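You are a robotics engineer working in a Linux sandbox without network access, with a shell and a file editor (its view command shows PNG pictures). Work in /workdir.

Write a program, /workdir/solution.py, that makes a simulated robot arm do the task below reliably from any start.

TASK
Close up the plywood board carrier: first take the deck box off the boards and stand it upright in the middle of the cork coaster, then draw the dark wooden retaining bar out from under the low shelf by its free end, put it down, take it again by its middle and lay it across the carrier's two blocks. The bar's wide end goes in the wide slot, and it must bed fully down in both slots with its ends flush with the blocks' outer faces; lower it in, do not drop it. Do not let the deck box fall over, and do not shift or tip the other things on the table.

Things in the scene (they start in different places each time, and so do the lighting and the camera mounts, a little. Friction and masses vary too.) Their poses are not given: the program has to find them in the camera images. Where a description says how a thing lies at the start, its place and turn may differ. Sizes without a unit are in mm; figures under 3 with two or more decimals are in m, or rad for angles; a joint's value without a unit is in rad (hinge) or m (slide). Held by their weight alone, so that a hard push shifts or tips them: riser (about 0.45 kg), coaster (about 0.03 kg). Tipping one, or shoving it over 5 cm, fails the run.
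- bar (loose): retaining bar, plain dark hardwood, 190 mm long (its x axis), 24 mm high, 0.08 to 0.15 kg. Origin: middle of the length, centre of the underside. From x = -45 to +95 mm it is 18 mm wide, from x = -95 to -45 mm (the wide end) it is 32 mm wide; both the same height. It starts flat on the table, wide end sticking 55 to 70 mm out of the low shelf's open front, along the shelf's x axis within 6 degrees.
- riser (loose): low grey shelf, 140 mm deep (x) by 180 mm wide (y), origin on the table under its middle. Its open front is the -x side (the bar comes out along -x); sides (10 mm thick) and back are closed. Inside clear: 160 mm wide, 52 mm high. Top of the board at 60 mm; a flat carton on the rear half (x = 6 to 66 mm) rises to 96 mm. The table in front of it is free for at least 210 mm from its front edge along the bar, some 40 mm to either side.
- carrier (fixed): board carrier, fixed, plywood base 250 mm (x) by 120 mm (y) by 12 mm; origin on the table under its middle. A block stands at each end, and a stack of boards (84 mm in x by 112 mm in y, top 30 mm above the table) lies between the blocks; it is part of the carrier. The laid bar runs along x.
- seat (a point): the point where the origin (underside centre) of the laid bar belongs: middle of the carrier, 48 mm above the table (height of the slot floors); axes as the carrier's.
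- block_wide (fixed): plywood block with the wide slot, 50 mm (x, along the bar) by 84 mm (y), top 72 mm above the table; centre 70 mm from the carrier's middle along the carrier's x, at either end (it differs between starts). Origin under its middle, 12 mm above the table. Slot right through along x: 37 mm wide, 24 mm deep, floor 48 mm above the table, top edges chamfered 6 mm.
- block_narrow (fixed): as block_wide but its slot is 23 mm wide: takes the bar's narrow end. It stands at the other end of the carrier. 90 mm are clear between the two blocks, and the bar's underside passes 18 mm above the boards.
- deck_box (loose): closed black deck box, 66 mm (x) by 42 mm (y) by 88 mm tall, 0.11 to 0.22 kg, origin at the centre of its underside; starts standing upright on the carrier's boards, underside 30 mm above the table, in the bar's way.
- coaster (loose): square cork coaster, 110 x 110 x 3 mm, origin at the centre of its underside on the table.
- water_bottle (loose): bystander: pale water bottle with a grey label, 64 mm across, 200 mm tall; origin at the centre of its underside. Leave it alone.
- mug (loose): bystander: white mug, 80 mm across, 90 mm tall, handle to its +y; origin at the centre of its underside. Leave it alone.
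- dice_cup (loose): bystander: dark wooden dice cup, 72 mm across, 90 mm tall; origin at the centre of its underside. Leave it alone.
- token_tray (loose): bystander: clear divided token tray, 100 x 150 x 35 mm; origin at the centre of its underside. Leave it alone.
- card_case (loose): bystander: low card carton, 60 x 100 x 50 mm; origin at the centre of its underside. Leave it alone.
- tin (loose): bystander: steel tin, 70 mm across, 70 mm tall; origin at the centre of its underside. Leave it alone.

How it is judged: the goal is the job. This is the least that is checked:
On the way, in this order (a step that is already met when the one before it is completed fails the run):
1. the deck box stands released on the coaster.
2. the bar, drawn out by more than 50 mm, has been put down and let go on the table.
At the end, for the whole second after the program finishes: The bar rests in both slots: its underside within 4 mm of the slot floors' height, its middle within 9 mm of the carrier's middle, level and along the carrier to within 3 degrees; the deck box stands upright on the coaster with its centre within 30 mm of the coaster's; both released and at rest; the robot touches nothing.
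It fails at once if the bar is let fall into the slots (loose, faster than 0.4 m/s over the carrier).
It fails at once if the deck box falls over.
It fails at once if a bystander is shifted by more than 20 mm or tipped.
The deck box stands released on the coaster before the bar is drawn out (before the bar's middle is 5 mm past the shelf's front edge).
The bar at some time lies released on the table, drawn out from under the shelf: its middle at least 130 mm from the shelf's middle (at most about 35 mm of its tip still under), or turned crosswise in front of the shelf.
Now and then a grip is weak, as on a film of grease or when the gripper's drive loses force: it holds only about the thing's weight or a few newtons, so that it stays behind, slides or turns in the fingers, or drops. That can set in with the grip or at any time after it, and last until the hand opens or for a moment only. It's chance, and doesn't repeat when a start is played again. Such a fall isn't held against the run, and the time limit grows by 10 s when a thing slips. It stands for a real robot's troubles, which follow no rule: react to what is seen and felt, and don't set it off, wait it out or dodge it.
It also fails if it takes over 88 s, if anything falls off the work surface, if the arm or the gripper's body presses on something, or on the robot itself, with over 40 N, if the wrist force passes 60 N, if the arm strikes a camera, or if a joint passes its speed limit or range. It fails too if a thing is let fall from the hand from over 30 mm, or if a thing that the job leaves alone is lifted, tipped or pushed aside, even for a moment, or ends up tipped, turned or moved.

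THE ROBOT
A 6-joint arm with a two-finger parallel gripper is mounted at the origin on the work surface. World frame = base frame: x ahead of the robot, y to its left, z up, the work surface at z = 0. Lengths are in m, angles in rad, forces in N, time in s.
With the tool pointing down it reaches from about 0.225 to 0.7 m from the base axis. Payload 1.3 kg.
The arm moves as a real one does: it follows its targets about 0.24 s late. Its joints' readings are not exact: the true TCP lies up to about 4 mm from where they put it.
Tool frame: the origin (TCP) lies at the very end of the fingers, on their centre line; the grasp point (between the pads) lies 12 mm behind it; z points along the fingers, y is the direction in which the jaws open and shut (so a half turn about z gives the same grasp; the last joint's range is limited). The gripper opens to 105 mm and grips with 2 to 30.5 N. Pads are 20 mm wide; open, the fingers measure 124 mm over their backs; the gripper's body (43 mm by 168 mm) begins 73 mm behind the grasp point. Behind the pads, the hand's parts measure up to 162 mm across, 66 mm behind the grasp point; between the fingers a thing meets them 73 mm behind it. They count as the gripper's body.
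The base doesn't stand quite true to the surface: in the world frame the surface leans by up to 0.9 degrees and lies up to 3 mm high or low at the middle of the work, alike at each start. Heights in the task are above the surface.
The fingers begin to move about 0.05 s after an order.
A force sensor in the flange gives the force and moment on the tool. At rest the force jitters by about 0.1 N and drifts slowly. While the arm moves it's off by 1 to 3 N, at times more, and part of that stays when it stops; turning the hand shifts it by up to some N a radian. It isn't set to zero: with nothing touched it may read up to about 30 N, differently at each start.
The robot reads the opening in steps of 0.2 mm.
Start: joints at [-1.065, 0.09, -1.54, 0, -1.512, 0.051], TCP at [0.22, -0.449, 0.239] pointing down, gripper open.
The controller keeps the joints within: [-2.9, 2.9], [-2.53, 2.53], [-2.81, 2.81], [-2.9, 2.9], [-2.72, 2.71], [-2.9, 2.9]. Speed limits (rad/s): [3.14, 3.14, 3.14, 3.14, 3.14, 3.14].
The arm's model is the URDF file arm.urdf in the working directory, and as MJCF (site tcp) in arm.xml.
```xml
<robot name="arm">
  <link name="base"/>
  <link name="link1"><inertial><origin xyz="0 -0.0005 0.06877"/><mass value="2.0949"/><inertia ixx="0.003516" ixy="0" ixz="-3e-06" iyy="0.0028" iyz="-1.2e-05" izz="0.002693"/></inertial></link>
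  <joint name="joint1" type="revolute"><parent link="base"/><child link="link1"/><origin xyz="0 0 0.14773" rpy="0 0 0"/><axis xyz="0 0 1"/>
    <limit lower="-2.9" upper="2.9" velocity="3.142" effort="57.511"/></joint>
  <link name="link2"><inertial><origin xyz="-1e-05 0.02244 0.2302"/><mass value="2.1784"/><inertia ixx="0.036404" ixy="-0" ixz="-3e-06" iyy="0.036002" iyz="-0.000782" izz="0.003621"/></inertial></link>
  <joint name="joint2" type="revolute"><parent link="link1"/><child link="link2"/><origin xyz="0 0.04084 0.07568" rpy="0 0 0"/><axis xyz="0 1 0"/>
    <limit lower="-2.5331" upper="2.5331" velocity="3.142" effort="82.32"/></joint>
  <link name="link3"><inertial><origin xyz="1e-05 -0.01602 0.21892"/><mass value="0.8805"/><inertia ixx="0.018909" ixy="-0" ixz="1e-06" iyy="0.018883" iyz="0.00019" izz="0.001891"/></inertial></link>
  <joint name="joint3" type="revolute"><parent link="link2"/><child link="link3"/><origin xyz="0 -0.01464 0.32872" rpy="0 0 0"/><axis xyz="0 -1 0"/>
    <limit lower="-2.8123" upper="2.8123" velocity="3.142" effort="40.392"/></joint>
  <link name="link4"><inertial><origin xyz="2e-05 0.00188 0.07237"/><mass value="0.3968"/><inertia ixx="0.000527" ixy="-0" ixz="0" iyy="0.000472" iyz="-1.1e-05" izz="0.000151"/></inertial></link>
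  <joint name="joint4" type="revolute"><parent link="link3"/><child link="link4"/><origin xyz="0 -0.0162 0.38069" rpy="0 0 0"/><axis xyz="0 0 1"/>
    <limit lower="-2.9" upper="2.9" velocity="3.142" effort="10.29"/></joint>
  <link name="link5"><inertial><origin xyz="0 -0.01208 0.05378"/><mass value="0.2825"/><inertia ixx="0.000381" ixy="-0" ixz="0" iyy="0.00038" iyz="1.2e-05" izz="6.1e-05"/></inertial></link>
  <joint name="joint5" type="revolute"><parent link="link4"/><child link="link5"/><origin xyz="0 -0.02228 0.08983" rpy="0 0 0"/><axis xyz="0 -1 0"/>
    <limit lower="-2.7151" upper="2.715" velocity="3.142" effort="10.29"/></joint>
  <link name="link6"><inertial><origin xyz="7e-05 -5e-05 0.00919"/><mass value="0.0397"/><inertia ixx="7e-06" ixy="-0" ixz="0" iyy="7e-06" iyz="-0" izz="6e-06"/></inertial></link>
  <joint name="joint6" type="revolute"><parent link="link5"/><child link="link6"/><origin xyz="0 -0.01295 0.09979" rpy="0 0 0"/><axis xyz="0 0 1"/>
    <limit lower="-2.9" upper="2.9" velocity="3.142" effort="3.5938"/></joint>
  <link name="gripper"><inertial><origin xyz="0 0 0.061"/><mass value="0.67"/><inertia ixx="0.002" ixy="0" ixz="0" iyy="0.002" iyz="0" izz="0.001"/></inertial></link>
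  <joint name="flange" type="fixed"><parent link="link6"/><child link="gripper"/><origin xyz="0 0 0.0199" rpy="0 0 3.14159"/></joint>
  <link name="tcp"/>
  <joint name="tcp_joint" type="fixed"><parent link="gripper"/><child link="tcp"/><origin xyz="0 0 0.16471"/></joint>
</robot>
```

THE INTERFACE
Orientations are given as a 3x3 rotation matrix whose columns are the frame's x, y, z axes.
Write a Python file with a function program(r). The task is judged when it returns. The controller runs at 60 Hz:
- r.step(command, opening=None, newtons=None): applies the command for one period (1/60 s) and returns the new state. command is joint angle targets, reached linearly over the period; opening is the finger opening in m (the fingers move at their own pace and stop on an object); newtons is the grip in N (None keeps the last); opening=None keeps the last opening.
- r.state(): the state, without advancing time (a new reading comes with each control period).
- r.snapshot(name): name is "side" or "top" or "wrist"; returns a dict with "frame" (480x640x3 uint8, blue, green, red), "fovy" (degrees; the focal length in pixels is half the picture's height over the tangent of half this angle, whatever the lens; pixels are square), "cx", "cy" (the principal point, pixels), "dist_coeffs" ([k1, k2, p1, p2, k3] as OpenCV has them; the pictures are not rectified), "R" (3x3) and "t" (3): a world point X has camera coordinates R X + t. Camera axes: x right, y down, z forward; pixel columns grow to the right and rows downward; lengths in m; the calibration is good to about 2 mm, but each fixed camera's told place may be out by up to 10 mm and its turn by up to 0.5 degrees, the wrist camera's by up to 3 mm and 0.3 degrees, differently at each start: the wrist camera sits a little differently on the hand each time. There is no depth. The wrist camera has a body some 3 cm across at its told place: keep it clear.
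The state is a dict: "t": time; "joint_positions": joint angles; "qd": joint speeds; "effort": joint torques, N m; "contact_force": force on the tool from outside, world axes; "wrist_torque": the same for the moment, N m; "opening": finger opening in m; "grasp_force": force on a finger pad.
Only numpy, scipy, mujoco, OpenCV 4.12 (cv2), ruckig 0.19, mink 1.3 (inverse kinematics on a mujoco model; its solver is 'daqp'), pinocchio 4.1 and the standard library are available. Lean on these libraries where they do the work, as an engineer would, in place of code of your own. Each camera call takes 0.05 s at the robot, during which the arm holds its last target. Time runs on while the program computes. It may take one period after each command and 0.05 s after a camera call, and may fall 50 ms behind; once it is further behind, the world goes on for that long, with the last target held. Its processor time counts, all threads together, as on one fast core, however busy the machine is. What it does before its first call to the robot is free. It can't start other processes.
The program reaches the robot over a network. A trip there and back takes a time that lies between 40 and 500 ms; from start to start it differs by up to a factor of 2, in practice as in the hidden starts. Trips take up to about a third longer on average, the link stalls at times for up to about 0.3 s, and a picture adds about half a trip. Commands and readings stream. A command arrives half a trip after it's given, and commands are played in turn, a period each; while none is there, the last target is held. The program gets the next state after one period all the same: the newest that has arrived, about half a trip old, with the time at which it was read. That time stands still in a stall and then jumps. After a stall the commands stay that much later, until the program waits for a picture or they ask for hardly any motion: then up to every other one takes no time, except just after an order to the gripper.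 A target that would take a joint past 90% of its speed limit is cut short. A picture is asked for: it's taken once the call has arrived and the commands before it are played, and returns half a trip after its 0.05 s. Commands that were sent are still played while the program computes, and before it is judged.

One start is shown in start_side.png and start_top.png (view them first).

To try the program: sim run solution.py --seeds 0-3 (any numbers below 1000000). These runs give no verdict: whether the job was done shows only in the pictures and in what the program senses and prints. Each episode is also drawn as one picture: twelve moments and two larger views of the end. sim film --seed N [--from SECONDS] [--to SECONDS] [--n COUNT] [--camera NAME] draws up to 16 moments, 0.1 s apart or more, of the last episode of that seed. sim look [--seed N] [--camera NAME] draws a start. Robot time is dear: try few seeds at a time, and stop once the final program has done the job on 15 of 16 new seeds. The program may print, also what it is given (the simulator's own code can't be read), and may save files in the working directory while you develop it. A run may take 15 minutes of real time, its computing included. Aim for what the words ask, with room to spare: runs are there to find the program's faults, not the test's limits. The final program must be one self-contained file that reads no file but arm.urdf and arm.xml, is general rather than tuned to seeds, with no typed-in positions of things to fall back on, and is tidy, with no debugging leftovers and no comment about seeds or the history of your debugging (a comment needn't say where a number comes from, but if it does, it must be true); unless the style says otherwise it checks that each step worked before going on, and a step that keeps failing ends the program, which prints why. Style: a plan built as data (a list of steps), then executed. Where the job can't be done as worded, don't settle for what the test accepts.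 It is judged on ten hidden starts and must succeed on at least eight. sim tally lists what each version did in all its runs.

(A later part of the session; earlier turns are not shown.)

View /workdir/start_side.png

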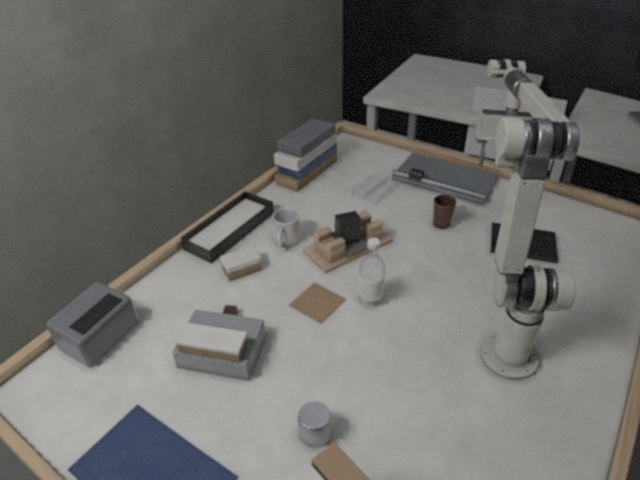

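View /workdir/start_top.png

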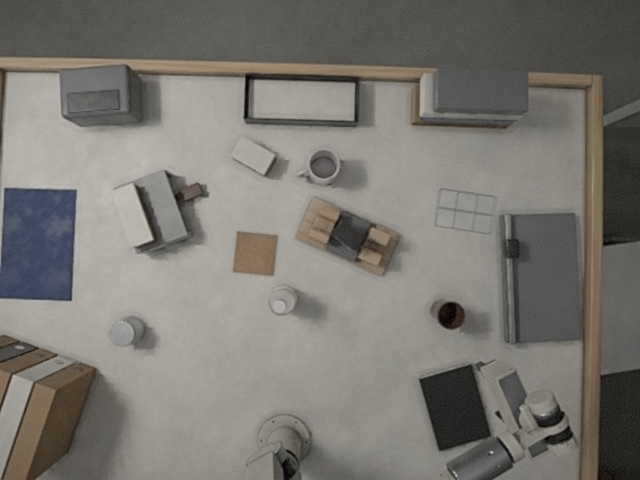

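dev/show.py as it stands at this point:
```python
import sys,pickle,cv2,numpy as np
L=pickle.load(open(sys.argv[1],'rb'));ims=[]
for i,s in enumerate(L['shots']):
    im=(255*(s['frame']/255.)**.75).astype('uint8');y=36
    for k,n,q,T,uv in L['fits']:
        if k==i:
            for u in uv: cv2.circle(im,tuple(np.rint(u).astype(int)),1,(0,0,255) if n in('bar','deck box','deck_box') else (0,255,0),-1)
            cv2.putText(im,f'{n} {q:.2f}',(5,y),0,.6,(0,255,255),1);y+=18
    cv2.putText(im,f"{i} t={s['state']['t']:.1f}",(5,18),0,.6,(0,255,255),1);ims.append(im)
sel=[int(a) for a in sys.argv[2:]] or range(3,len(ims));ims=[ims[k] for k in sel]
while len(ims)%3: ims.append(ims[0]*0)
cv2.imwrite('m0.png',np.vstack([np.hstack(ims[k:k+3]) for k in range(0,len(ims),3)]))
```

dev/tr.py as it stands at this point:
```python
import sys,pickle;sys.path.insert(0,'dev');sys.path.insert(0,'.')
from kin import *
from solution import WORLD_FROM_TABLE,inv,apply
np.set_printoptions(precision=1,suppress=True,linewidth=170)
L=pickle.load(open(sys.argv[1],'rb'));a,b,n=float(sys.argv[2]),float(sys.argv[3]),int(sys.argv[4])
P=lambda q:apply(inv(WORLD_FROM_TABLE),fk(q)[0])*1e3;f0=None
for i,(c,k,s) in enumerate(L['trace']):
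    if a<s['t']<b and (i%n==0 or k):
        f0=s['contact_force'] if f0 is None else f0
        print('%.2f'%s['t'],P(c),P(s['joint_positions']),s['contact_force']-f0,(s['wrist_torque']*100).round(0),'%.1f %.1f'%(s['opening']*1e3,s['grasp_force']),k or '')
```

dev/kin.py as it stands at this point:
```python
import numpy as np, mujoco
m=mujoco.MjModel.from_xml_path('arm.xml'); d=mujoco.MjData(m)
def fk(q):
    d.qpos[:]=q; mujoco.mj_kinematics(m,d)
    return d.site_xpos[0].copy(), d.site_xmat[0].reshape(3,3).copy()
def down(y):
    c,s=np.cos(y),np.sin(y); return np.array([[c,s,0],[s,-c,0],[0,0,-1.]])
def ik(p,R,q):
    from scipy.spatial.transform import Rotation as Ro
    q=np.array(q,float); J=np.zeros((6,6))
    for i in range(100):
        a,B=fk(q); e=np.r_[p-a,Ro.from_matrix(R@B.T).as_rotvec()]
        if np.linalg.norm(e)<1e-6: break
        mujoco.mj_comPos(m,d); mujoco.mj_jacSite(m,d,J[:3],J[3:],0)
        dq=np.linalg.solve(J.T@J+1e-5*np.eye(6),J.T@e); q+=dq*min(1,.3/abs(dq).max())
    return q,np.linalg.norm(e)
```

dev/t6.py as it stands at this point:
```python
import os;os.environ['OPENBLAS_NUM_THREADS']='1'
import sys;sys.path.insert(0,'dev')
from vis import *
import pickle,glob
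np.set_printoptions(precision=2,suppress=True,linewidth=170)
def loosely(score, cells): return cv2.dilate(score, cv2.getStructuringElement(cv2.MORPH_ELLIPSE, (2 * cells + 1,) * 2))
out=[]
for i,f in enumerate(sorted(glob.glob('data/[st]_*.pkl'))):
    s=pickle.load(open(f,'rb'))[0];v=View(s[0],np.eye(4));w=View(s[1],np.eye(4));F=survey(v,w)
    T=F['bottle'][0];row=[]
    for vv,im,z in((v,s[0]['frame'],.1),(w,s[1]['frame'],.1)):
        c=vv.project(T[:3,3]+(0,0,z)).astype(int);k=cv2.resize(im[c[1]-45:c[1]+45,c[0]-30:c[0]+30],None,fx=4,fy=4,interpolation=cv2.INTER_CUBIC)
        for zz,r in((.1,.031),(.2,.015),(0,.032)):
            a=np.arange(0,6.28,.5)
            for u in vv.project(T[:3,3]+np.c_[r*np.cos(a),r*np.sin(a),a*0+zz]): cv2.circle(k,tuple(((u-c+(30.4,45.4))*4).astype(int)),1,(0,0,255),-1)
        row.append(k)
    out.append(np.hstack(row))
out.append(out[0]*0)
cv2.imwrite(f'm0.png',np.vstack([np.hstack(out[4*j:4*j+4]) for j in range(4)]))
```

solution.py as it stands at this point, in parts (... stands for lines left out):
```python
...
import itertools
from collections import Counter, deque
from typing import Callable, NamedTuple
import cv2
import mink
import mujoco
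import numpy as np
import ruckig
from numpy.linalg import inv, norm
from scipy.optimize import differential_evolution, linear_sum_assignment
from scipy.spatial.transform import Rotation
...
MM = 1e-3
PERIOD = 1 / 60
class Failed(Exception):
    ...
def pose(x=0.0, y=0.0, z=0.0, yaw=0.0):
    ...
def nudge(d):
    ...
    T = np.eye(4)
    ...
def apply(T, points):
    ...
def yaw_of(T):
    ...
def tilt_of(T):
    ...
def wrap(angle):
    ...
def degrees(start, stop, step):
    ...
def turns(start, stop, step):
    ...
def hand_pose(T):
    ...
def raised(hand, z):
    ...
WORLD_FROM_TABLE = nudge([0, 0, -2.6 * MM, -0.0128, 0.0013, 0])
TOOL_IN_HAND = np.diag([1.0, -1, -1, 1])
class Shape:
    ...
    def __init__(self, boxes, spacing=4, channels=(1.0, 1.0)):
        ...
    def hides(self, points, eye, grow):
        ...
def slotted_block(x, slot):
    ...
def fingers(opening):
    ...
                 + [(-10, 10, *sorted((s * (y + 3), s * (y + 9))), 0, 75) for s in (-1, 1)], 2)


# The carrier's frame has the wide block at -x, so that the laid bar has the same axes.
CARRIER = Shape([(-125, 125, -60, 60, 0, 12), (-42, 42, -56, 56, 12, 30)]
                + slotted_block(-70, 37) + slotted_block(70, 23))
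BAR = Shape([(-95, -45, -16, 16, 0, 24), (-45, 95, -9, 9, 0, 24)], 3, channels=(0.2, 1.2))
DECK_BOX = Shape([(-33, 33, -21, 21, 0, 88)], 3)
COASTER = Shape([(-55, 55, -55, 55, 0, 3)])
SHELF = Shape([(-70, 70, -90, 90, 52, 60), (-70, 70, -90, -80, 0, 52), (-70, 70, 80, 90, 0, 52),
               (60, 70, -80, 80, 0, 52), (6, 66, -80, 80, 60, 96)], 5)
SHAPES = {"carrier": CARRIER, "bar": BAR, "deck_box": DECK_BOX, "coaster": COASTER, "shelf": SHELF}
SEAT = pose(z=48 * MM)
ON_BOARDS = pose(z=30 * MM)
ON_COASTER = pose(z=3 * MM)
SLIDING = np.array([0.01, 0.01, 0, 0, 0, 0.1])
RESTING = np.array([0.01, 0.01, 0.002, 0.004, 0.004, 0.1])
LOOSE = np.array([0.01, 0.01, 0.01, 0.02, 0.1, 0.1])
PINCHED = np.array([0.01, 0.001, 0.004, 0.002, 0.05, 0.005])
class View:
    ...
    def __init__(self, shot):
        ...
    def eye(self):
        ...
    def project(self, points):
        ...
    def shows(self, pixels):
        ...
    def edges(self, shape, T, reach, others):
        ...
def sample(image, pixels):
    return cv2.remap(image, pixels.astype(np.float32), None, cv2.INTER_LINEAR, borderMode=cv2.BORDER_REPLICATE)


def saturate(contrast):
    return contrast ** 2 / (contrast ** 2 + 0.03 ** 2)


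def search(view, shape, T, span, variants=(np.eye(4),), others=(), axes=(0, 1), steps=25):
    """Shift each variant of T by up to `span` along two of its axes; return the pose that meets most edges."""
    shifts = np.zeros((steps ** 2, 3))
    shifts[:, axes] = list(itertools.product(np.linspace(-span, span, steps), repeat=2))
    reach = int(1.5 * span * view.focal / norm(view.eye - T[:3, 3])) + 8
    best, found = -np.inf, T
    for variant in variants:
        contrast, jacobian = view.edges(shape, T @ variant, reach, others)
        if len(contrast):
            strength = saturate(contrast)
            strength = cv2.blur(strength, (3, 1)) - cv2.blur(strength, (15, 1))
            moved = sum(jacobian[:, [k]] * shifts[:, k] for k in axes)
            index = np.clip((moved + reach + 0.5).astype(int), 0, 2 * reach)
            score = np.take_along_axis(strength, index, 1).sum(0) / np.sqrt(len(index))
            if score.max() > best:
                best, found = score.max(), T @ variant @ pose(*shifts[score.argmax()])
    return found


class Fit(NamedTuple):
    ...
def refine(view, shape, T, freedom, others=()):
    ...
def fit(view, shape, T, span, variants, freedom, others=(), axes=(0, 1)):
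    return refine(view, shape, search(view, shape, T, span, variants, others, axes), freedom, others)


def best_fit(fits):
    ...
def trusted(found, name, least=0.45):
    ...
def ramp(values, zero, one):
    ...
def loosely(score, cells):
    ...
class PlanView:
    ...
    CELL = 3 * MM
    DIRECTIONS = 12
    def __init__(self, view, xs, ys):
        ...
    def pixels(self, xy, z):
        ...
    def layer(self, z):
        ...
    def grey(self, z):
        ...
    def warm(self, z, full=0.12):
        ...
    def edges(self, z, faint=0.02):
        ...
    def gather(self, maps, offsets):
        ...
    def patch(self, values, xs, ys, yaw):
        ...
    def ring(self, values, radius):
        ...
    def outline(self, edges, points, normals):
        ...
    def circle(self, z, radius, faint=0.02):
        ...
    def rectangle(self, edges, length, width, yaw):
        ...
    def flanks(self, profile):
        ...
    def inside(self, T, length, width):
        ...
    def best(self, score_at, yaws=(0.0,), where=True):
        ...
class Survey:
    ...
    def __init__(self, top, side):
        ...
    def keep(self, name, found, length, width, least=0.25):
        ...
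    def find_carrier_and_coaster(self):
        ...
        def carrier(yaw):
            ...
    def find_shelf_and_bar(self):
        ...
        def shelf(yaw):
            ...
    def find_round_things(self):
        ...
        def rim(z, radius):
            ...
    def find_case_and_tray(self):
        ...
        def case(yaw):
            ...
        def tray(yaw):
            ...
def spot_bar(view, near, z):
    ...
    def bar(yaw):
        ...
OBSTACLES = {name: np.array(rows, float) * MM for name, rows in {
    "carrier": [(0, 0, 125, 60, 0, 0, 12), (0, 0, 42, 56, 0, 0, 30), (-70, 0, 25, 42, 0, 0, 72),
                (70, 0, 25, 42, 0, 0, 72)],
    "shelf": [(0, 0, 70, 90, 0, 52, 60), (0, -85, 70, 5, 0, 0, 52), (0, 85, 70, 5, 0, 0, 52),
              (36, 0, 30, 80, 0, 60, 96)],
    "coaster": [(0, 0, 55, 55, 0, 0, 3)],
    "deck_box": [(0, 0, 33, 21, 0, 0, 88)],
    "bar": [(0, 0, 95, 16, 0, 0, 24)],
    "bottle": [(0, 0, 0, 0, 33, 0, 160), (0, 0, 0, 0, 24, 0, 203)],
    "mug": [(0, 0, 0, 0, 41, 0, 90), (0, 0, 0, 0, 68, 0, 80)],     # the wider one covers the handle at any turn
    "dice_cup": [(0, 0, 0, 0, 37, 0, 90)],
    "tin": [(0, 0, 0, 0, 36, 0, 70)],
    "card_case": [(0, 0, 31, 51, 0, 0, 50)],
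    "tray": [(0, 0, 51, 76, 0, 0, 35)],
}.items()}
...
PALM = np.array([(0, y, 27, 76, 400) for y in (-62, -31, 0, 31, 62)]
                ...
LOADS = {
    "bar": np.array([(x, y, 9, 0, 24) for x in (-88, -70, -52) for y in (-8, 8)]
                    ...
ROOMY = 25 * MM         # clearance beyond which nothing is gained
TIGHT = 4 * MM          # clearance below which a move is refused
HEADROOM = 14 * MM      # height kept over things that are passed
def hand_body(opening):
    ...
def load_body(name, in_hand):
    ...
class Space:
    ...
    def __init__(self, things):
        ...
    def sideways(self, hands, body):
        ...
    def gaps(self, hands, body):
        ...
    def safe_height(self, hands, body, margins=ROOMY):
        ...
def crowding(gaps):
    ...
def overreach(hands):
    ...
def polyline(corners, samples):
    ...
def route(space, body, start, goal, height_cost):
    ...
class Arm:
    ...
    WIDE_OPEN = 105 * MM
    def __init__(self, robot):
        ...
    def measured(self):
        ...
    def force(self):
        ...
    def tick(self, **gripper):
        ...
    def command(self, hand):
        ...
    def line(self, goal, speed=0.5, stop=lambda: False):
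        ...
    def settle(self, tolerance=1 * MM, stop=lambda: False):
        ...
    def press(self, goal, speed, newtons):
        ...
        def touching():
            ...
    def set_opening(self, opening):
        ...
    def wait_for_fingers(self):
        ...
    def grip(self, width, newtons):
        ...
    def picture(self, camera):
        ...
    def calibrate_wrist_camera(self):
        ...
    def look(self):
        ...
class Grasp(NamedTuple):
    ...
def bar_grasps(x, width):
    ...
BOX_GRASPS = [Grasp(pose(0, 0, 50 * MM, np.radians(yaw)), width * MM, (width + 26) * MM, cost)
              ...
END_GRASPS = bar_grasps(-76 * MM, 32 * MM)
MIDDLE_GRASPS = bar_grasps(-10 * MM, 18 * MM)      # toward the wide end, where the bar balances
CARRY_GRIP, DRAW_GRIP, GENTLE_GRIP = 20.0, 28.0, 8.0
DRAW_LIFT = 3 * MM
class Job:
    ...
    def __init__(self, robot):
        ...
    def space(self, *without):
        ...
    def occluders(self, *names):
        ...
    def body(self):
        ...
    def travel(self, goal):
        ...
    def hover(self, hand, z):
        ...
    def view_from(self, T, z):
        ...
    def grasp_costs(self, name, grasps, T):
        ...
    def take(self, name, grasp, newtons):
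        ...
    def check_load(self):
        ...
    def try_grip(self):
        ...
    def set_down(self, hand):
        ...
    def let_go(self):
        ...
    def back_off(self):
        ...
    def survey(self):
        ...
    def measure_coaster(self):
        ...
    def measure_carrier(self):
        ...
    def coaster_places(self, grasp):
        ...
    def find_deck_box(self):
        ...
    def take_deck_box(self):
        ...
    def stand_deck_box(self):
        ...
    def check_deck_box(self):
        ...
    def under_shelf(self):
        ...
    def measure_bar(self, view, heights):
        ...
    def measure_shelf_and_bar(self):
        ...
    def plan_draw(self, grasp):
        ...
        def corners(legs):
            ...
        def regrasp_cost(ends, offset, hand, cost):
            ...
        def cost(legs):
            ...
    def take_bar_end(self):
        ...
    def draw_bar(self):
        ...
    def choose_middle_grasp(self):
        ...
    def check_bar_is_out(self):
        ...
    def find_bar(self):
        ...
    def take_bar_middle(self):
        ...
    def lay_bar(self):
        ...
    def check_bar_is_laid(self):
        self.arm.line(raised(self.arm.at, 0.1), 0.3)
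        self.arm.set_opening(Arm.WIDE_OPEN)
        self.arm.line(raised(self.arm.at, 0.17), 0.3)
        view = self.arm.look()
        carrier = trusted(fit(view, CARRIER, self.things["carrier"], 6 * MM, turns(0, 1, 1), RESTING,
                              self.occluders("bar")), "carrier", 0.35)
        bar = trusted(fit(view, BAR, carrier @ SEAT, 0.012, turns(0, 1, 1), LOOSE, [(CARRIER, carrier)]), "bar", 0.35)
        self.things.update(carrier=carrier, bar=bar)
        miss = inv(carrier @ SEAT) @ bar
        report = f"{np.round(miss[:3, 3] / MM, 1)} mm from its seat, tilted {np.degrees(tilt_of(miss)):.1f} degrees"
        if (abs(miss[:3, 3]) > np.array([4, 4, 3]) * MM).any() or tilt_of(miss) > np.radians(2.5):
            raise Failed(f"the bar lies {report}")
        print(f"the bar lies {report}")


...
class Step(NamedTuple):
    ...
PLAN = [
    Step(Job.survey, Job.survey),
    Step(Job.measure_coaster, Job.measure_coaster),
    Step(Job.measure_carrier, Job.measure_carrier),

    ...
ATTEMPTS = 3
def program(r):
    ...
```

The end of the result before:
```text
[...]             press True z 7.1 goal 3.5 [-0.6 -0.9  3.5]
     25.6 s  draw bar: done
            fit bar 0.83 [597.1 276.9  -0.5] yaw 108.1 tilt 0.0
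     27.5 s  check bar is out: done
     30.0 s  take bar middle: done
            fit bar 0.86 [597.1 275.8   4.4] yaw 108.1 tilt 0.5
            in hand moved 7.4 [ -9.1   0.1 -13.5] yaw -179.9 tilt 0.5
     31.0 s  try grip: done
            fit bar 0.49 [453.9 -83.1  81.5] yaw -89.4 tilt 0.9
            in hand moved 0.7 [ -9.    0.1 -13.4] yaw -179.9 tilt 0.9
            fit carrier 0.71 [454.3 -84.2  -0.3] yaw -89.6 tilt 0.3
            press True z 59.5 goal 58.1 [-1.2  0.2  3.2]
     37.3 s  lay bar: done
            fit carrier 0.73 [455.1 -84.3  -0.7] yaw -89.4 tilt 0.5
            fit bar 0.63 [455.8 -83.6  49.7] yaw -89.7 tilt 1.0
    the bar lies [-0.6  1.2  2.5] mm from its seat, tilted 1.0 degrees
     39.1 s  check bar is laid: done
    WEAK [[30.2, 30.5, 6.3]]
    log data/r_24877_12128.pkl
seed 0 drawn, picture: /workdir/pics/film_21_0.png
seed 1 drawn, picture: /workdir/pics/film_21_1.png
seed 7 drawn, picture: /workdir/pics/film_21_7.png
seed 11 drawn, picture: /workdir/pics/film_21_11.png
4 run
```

```bash
cd /workdir; python dev/show.py data/r_24855_12126.pkl 3 4 0; cp m0.png m1.png; python dev/show.py data/r_24877_12128.pkl; python dev/tr.py data/r_24877_12128.pkl 29.8 31.2 3; python dev/tr.py data/r_24877_12125.pkl 34.9 36 4;python dev/tr.py data/r_24874_12124.pkl 11.6 13 4
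```

View /workdir/m1.png

View /workdir/m0.png

View /workdir/pics/film_21_7.png

```text
29.81 [600.2 267.4   6.5] [600.2 267.4   6.9] [0. 0. 0.] [ 5.  0. -6.] 27.5 0.0 
29.86 [600.2 267.4   6.5] [600.3 267.4   6.9] [1.4 0.3 2.3] [  8.  -7. -12.] 17.9 21.2 
29.91 [600.2 267.4   6.5] [600.3 267.5   6.9] [-0.   0.   0.4] [ 9. -4. -7.] 17.9 20.0 
29.96 [600.2 267.4   6.5] [600.3 267.5   6.9] [-0.   0.   0.1] [ 8. -2. -6.] 17.9 20.0 
30.01 [600.2 267.4   6.6] [600.3 267.5   6.9] [ 0.  -0.2  0.2] [ 8. -3. -7.] 17.9 20.0 
30.05 [600.2 267.4   7.4] [600.3 267.5   6.9] [ 0.1 -0.1  0.1] [ 8. -3. -6.] 17.9 20.0 
30.11 [600.2 267.4   9.7] [600.3 267.5   6.9] [-0.  -0.2  0. ] [ 7. -2. -5.] 17.9 20.0 
30.16 [600.2 267.4  12.7] [600.3 267.5   6.9] [ 0.1 -0.3 -0.1] [ 7. -3. -7.] 17.9 7.3 
30.21 [600.2 267.4  15.6] [600.3 267.5   6.9] [ 0.1 -0.3  0. ] [ 7. -4. -7.] 17.9 6.4 
30.26 [600.2 267.4  17.8] [600.3 267.4   6.9] [ 0.4  0.1 -0. ] [10. -7. -6.] 17.9 6.3 
30.31 [600.2 267.4  18.5] [599.6 267.1   6.9] [0.3 0.3 0. ] [ 9. -7. -7.] 17.9 6.3 
30.36 [600.2 267.4  18.5] [598.8 266.7   6.9] [ 0.1 -0.1  0.2] [ 9. -7. -6.] 17.9 6.3 
30.41 [600.2 267.4  18.5] [597.9 266.2   7.3] [ 0.2  0.2 -1.3] [ 5.  1. -5.] 17.9 6.3 
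30.46 [600.2 267.4  18.5] [597.6 266.1   8.6] [ 0.3 -0.3 -1. ] [ 7. -1. -6.] 17.9 6.3 
30.51 [600.2 267.4  18.5] [597.6 266.   10.1] [-0.1  0.1 -1.9] [ 7. -1. -6.] 17.9 6.3 
30.56 [600.2 267.4  18.5] [597.6 266.   11.5] [ 0.3 -0.1 -1.3] [ 7.  1. -6.] 17.9 20.0 
30.60 [600.2 267.4  18.5] [597.9 266.1  12.7] [ 0.2  0.2 -1.7] [ 6.  1. -6.] 17.9 20.0 
30.65 [600.2 267.4  18.5] [598.3 266.3  14.1] [-0.1 -0.1 -1.5] [ 7.  1. -5.] 17.9 20.0 
30.71 [600.2 267.4  18.5] [598.8 266.6  15.4] [ 0.3 -0.3 -1.8] [ 7.  1. -6.] 17.9 20.0 
30.76 [600.2 267.4  18.5] [599.2 266.8  16.3] [-0.4 -0.5 -1.5] [ 7.  1. -6.] 17.9 20.0 
30.81 [600.2 267.4  18.5] [599.5 266.9  17. ] [-0.3 -0.2 -1.8] [ 6.  0. -5.] 17.9 20.0 
30.86 [600.2 267.4  18.5] [599.7 267.   17.4] [-0.7 -0.4 -1.5] [ 6.  1. -6.] 17.9 20.0 
30.91 [600.2 267.4  18.5] [599.8 267.   17.7] [ 0.1 -0.7 -1.8] [ 7.  1. -7.] 17.9 20.0 
31.12 [600.2 267.4  18.7] [600.1 267.2  18.3] [-0.4 -0.4 -1.5] [ 6. -0. -7.] 17.9 20.0 
31.17 [600.2 267.4  20. ] [600.1 267.2  18.4] [-0.2 -0.  -1.8] [ 7.  1. -6.] 17.9 20.0 
34.97 [593.8 237.5   5.6] [594.  237.5   5.9] [0. 0. 0.] [-24.  -0. -11.] 17.9 20.0 
35.03 [593.8 237.5   7.1] [594.  237.5   5.9] [ 0.3 -0.  -0.2] [-25.  -0. -12.] 17.9 20.0 
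35.11 [593.8 237.5  10.7] [594.  237.5   5.9] [-0.2  0.2 -0.3] [-23.  -1. -10.] 17.9 20.0 
35.17 [593.8 237.5  14.6] [594.  237.5   5.9] [ 0.3  0.2 -0.2] [-24.  -3. -11.] 17.9 8.2 
35.23 [593.8 237.5  17.2] [594.  237.5   5.9] [0.1 0.  0. ] [-24.  -4. -12.] 17.9 7.6 
35.31 [593.8 237.5  17.6] [593.4 237.2   5.9] [ 0.3 -0.1 -0.1] [-23.  -7. -12.] 17.9 7.6 
35.37 [593.8 237.5  17.6] [592.4 236.7   5.9] [ 1.  -0.1 -0.9] [-23.  -8. -12.] 17.9 7.6 
35.44 [593.8 237.5  17.6] [591.4 236.3   7.1] [ 0.3  0.2 -1.1] [-24.  -3. -11.] 17.9 7.6 
35.51 [593.8 237.5  17.6] [591.2 236.2   9. ] [-0.   0.  -1.7] [-26.  -3. -11.] 17.9 20.0 
35.57 [593.8 237.5  17.6] [591.2 236.2  10.7] [ 0.4  0.2 -2.1] [-27.  -3. -11.] 17.9 20.0 
35.63 [593.8 237.5  17.6] [591.6 236.3  12.5] [-0.   0.3 -2.1] [-27.  -2. -11.] 17.9 20.0 
35.70 [593.8 237.5  17.6] [592.3 236.6  14.1] [ 0.1 -0.  -2.2] [-27.  -2. -12.] 17.9 20.0 
35.77 [593.8 237.5  17.6] [592.8 236.8  15.4] [ 0.1  0.  -2. ] [-27.  -2. -12.] 17.9 20.0 
35.83 [593.8 237.5  17.6] [593.2 237.   16.2] [ 0.1 -0.2 -1.9] [-27.  -2. -12.] 17.9 20.0 
35.90 [593.8 237.5  17.6] [593.4 237.1  16.7] [ 0.4  0.  -2.2] [-28.  -2. -11.] 17.9 20.0 
11.63 [ 446.6 -250.5   78.7] [ 446.7 -250.5   79.1] [0. 0. 0.] [ 56. -28.  17.] 68.0 0.0 
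11.69 [ 446.6 -250.5   78.7] [ 446.7 -250.5   79. ] [-0.   0.2 -0.2] [ 55. -29.  17.] 61.8 0.0 
11.76 [ 446.6 -250.5   78.7] [ 446.7 -250.5   78.9] [ 0.2  0.3 -0.3] [ 57. -28.  17.] 48.6 0.0 
11.83 [ 446.6 -250.5   78.7] [ 446.8 -250.6   78.9] [0.1 0.4 0.2] [ 59. -28.  18.] 41.9 20.0 
11.90 [ 446.6 -250.5   78.7] [ 446.8 -250.6   78.9] [ 0.5  0.3 -0.1] [ 58. -31.  18.] 41.9 20.0 
11.97 [ 446.6 -250.5   78.9] [ 446.8 -250.6   78.9] [0.2 0.6 0. ] [ 58. -31.  18.] 41.9 20.0 
12.03 [ 446.6 -250.5   80.9] [ 446.8 -250.6   78.9] [ 0.4  0.2 -0. ] [ 58. -30.  17.] 41.9 20.0 
12.10 [ 446.6 -250.5   84.8] [ 446.8 -250.6   78.9] [ 0.2  0.1 -0.2] [ 57. -30.  17.] 41.9 20.0 
12.16 [ 446.6 -250.5   88.6] [ 446.8 -250.6   78.9] [0.2 0.7 0. ] [ 58. -30.  18.] 41.9 20.0 
12.23 [ 446.6 -250.5   90.5] [ 446.5 -250.5   78.9] [ 0.9  0.2 -0.1] [ 51. -42.  17.] 41.9 20.0 
12.29 [ 446.6 -250.5   90.7] [ 445.6 -250.1   78.9] [0.7 0.  0.2] [ 49. -45.  17.] 41.9 20.0 
12.37 [ 446.6 -250.5   90.7] [ 444.  -249.3   79.1] [ 0.6  0.2 -2.4] [ 56. -29.  17.] 41.9 20.0 
12.43 [ 446.6 -250.5   90.7] [ 443.3 -249.    80.4] [ 0.   0.4 -2.6] [ 56. -29.  16.] 41.9 20.0 
12.50 [ 446.6 -250.5   90.7] [ 443.9 -249.3   83. ] [ 0.6  0.4 -2.4] [ 55. -30.  17.] 41.9 20.0 
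12.57 [ 446.6 -250.5   90.7] [ 444.8 -249.8   85.5] [ 0.3  0.8 -2.7] [ 55. -29.  17.] 41.9 20.0 
12.63 [ 446.6 -250.5   90.7] [ 445.4 -250.1   87.4] [-0.1  0.4 -2.1] [ 56. -29.  17.] 41.9 20.0 
12.70 [ 446.6 -250.5   90.7] [ 445.8 -250.3   88.6] [ 0.3  0.1 -2.7] [ 56. -28.  16.] 41.9 20.0 
12.77 [ 446.6 -250.5   90.7] [ 446.  -250.4   89.3] [ 0.2  0.1 -2.5] [ 57. -28.  17.] 41.9 20.0 
12.83 [ 446.6 -250.5   90.7] [ 446.1 -250.5   89.8] [ 0.3  0.2 -2.4] [ 57. -28.  17.] 41.9 20.0
```

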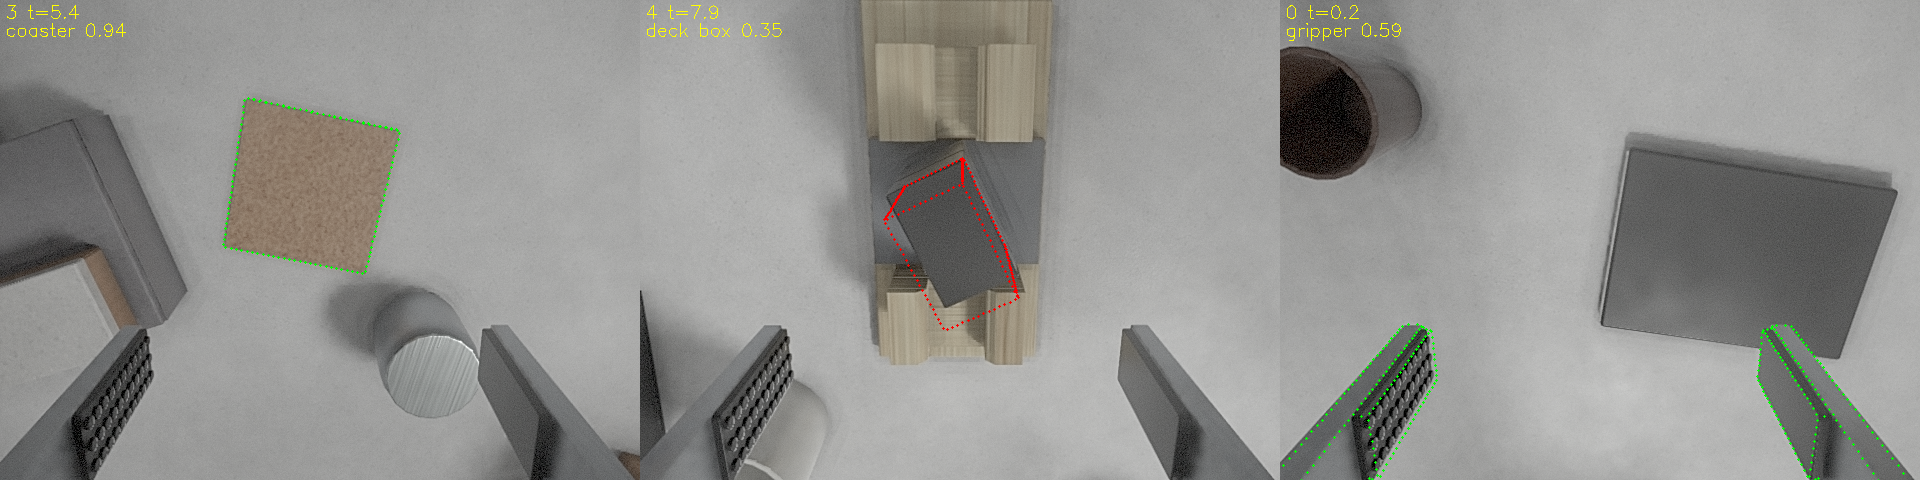

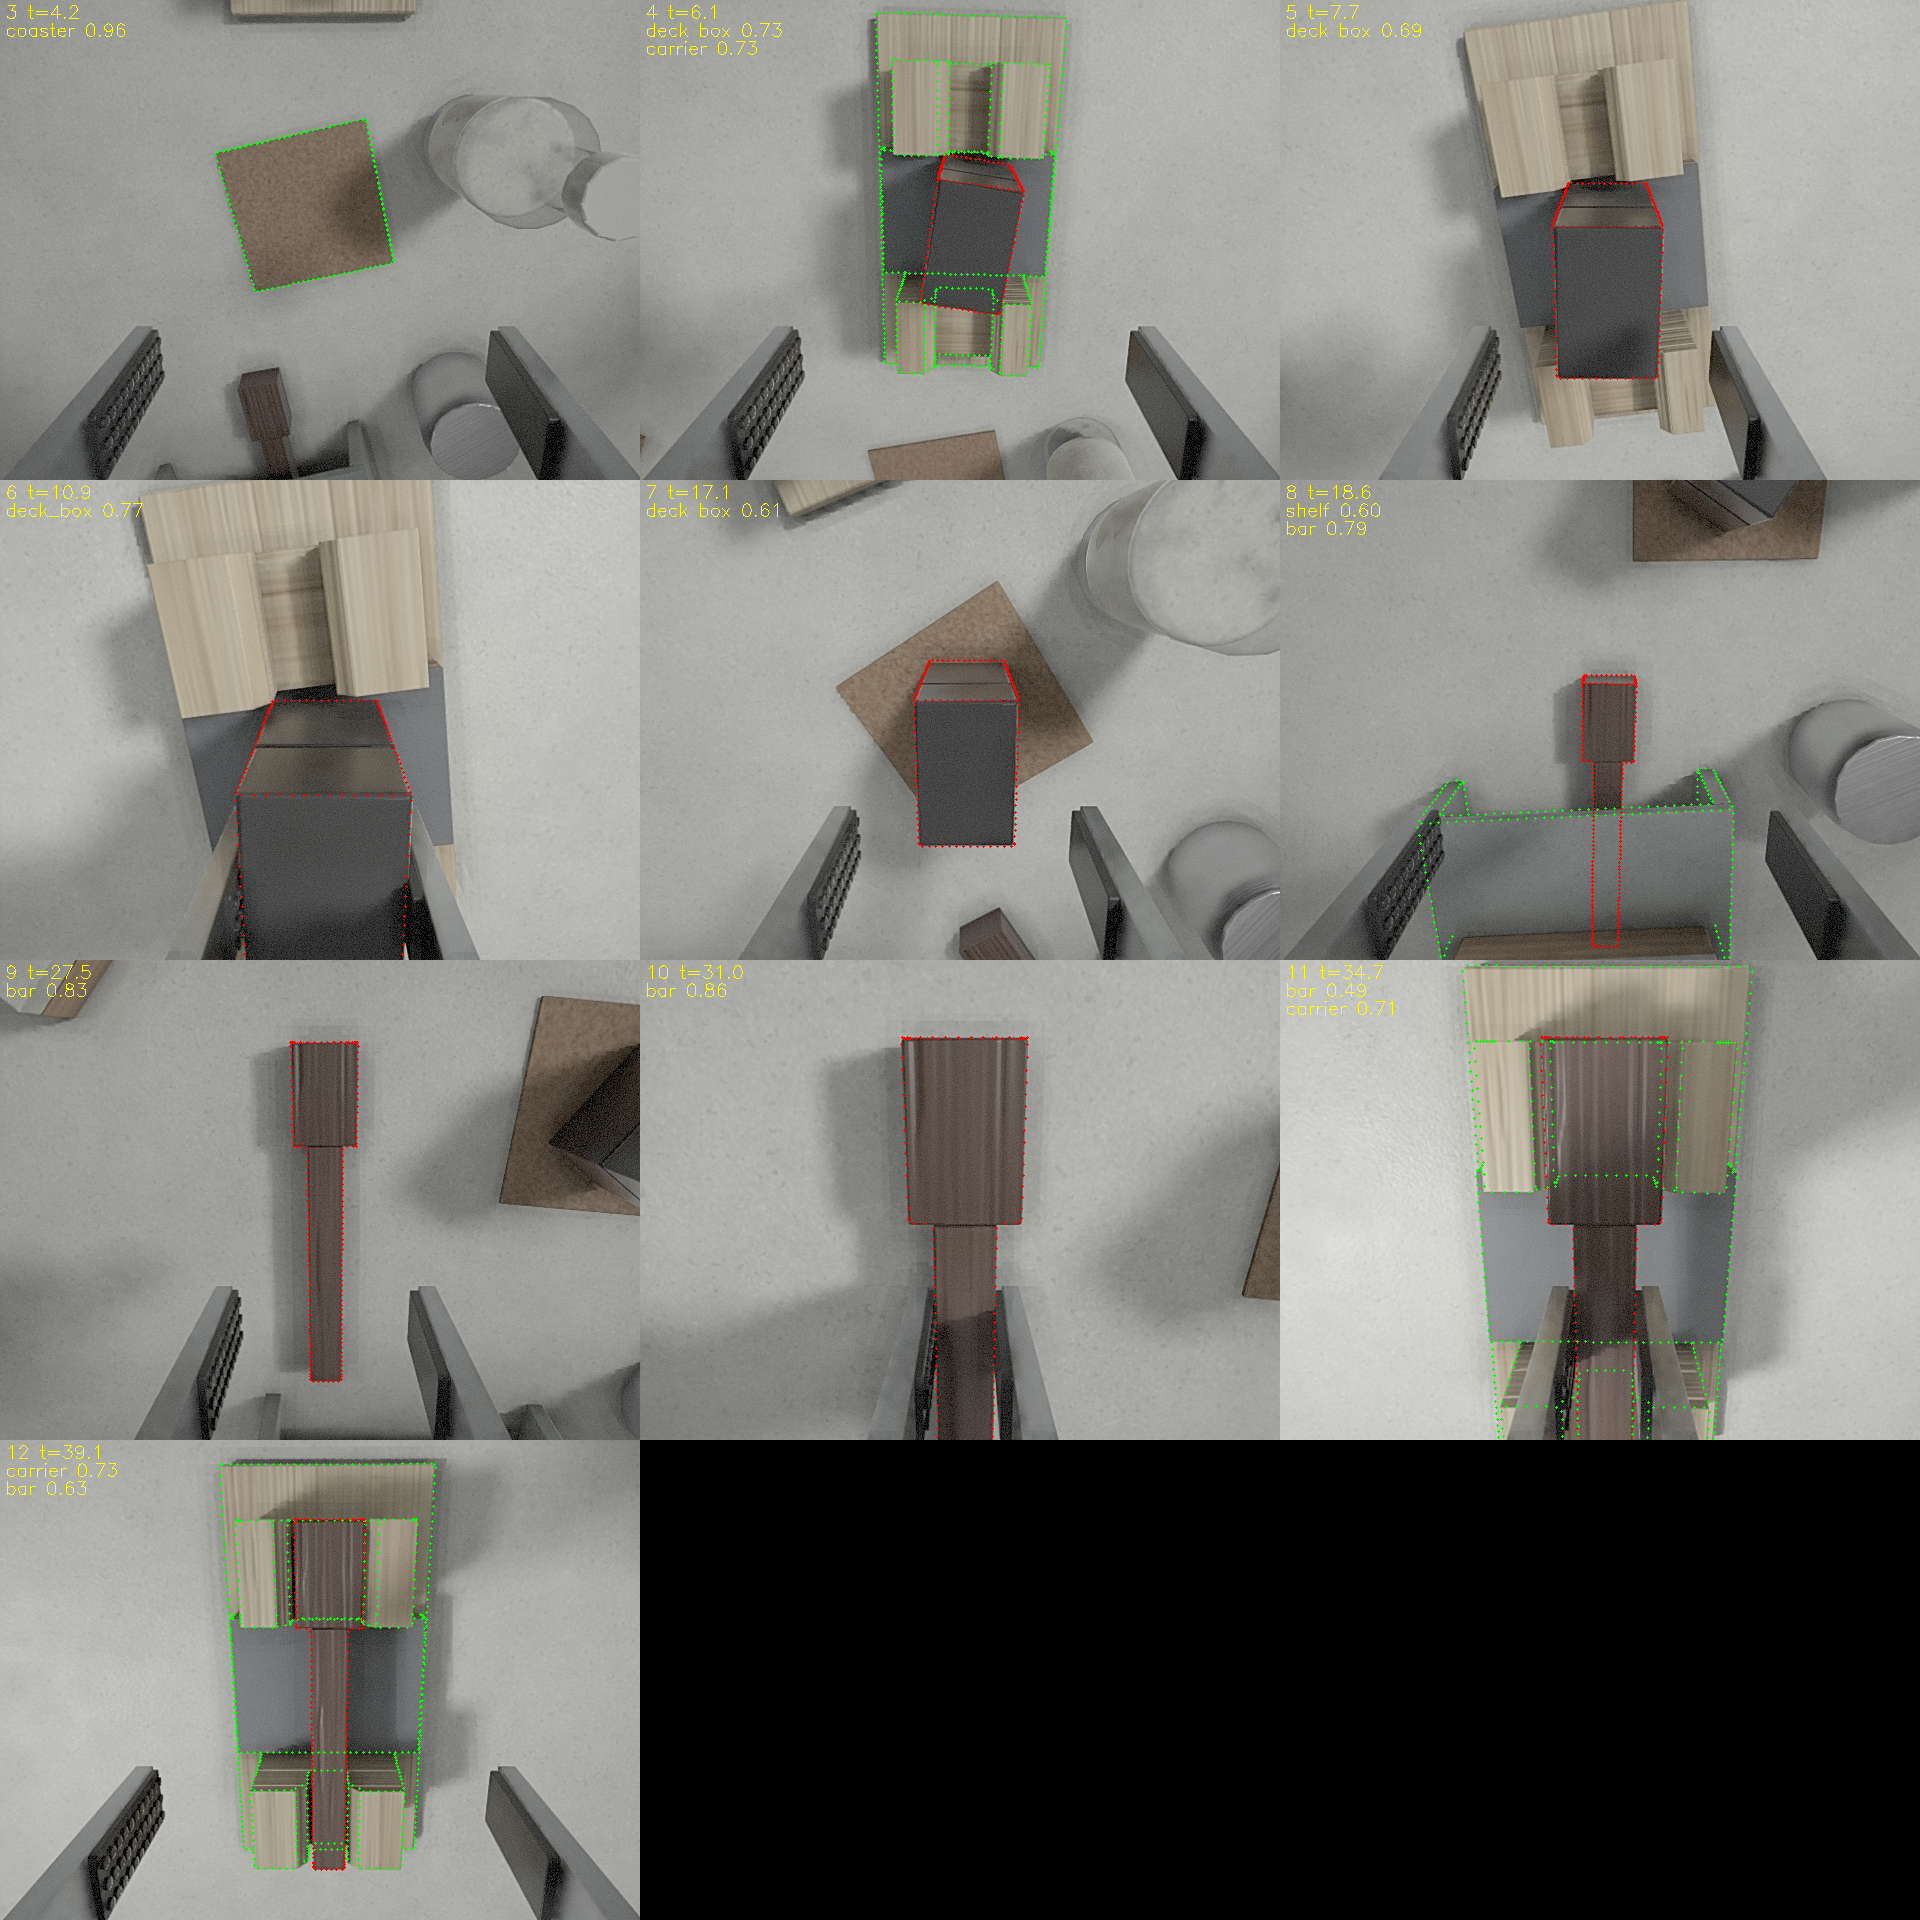

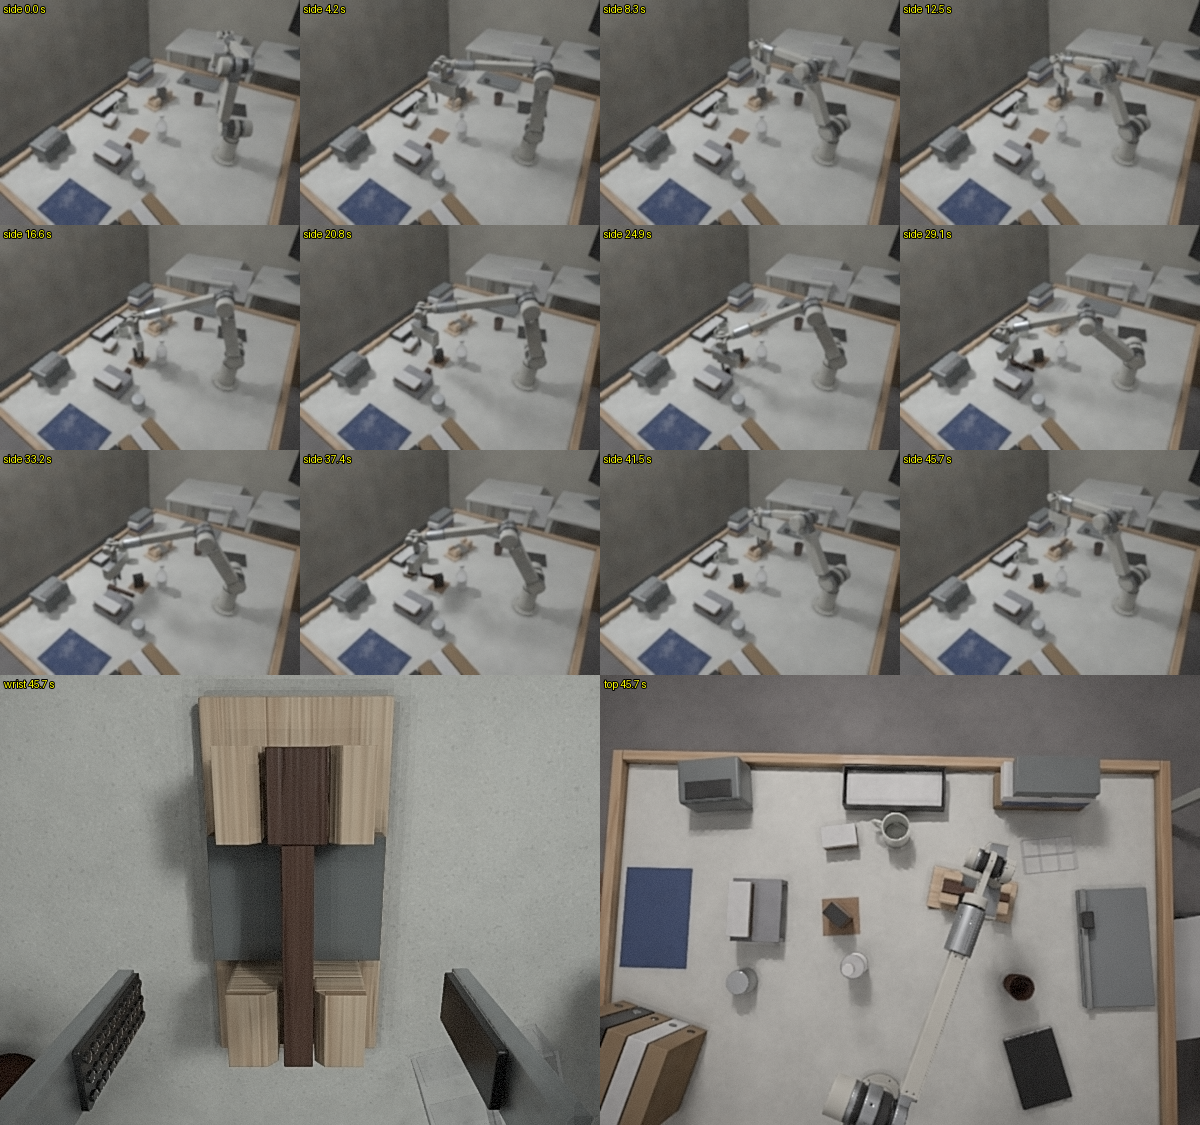

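```bash
cd /workdir; python - <<'E'
s=open('solution.py').read()
a=s.index('def search(');b=s.index('class Fit')
s=s[:a]+'''def search(view, shape, T, span, variants, others, axes):
    """Shift each variant of T by up to `span` along two of its axes; return the few poses that meet most edges."""
    pixels = span * view.focal / norm(view.eye - apply(T, shape.points.mean(0)))
    ticks = np.linspace(-span, span, int(np.clip(pixels, 9, 41)) | 1)
    shifts = np.zeros((len(ticks) ** 2, 3), np.float32)
    shifts[:, axes] = list(itertools.product(ticks, repeat=2))
    reach, found = int(1.6 * pixels) + 8, []
    for variant in variants:
        contrast, jacobian = view.edges(shape, T @ variant, reach, others)
        if len(contrast):
            strength, jacobian = saturate(contrast), np.float32(jacobian)
            strength = cv2.blur(strength, (3, 1)) - cv2.blur(strength, (15, 1))
            moved = sum(jacobian[:, [k]] * shifts[:, k] for k in axes)
            index = np.clip((moved + (reach + 0.5)).astype(np.int32), 0, 2 * reach)
            score = np.take_along_axis(strength, index, 1).sum(0) / np.sqrt(len(index))
            found.append((score.max(), T @ variant @ pose(*shifts[score.argmax()])))
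    return [candidate for _, candidate in sorted(found, key=lambda pair: -pair[0])[:3]] or [T]


'''+s[b:]
s=s.replace('''    return refine(view, shape, search(view, shape, T, span, variants, others, axes), freedom, others)
''','''    return best_fit(refine(view, shape, start, freedom, others)
                    for start in search(view, shape, T, span, variants, others, axes))
''')
s=s.replace("DECK_BOX = Shape([(-33, 33, -21, 21, 0, 88)], 3)","DECK_BOX = Shape([(-33, 33, -21, 21, 0, 88)], 3, channels=(1.3, 1.0))")
s=s.replace("np.array([4, 4, 3]) * MM","np.array([4, 4, 5]) * MM")
open('solution.py','w').write(s)
E
cat > dev/t10.py <<'E'
import os;os.environ['OPENBLAS_NUM_THREADS']='1'
import sys;sys.path.insert(0,'.');sys.path.insert(0,'dev')
from solution import *
import pickle,glob,time
np.set_printoptions(precision=1,suppress=True,linewidth=170)
from kin import fk
def hand(w):
    p,R=fk(w['state']['joint_positions']);H=np.eye(4);H[:3,:3]=R;H[:3,3]=p;return inv(WORLD_FROM_TABLE)@H@TOOL_IN_HAND
def wview(L,k):
    v0=View(L['shots'][0]);told=v0.from_table@hand(L['shots'][0]);true=told@L['fits'][0][3]
    v=View(L['shots'][k]);v.hand=inv(v.from_table)@told;v.from_table=true@inv(v.hand);v.occluders=[(fingers(L['shots'][k]['state']['opening']),v.hand)];return v
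if __name__=='__main__':
 for f in sorted(glob.glob('data/r_*.pkl')):
    L=pickle.load(open(f,'rb'));v=wview(L,4);rough=pose(*v.hand[:2,3],0,yaw_of(v.hand));t=time.process_time()
    carrier = best_fit(fit(v, CARRIER, rough @ turn, 0.018, turns(-6, 7, 2), RESTING) for turn in turns(0, 360, 180)).pose
    t1=time.process_time()
    c=[refine(v,DECK_BOX,s,SLIDING,[(CARRIER,carrier)]) for s in search(v, DECK_BOX, carrier @ ON_BOARDS, 0.027, turns(0, 180, 3), [(CARRIER, carrier)],(0,1))]
    b=best_fit(c).pose;w=[refine(v, CARRIER, carrier @ turn, RESTING, [(DECK_BOX,b)]).support for turn in turns(0, 360, 180)]
    print(f,'%.2f %.2f'%(t1-t,time.process_time()-t1),np.round(w,2).tolist(),[(round(x.support,2),((inv(carrier)@x.pose)[:2,3]*1e3).round(1).tolist(),round(float(np.degrees(yaw_of(inv(carrier)@x.pose))))) for x in c])
E
python dev/t10.py
```

```text
data/r_24694_10259.pkl 0.26 0.30 [0.73, 0.63] [(0.85, [-6.4, 7.5], 7), (0.85, [-6.4, 7.5], 7), (0.43, [-0.6, -3.9], 99)]
data/r_24855_12126.pkl 0.25 0.30 [0.71, 0.59] [(0.61, [3.7, 0.3], 26), (0.61, [3.7, 0.3], 25), (0.38, [7.7, -21.4], 0)]
data/r_24874_12124.pkl 0.26 0.30 [0.73, 0.63] [(0.84, [-6.4, 7.4], 7), (0.84, [-6.4, 7.4], 7), (0.83, [-6.4, 7.4], 6)]
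data/r_24877_12125.pkl 0.25 0.29 [0.75, 0.65] [(0.65, [5.6, -5.1], 156), (0.67, [5.6, -5.1], 156), (0.49, [4.2, -7.8], 154)]
data/r_24877_12128.pkl 0.25 0.31 [0.73, 0.62] [(0.78, [5.0, -2.0], 172), (0.79, [5.1, -2.0], 172), (0.41, [-5.1, 11.4], 83)]
```

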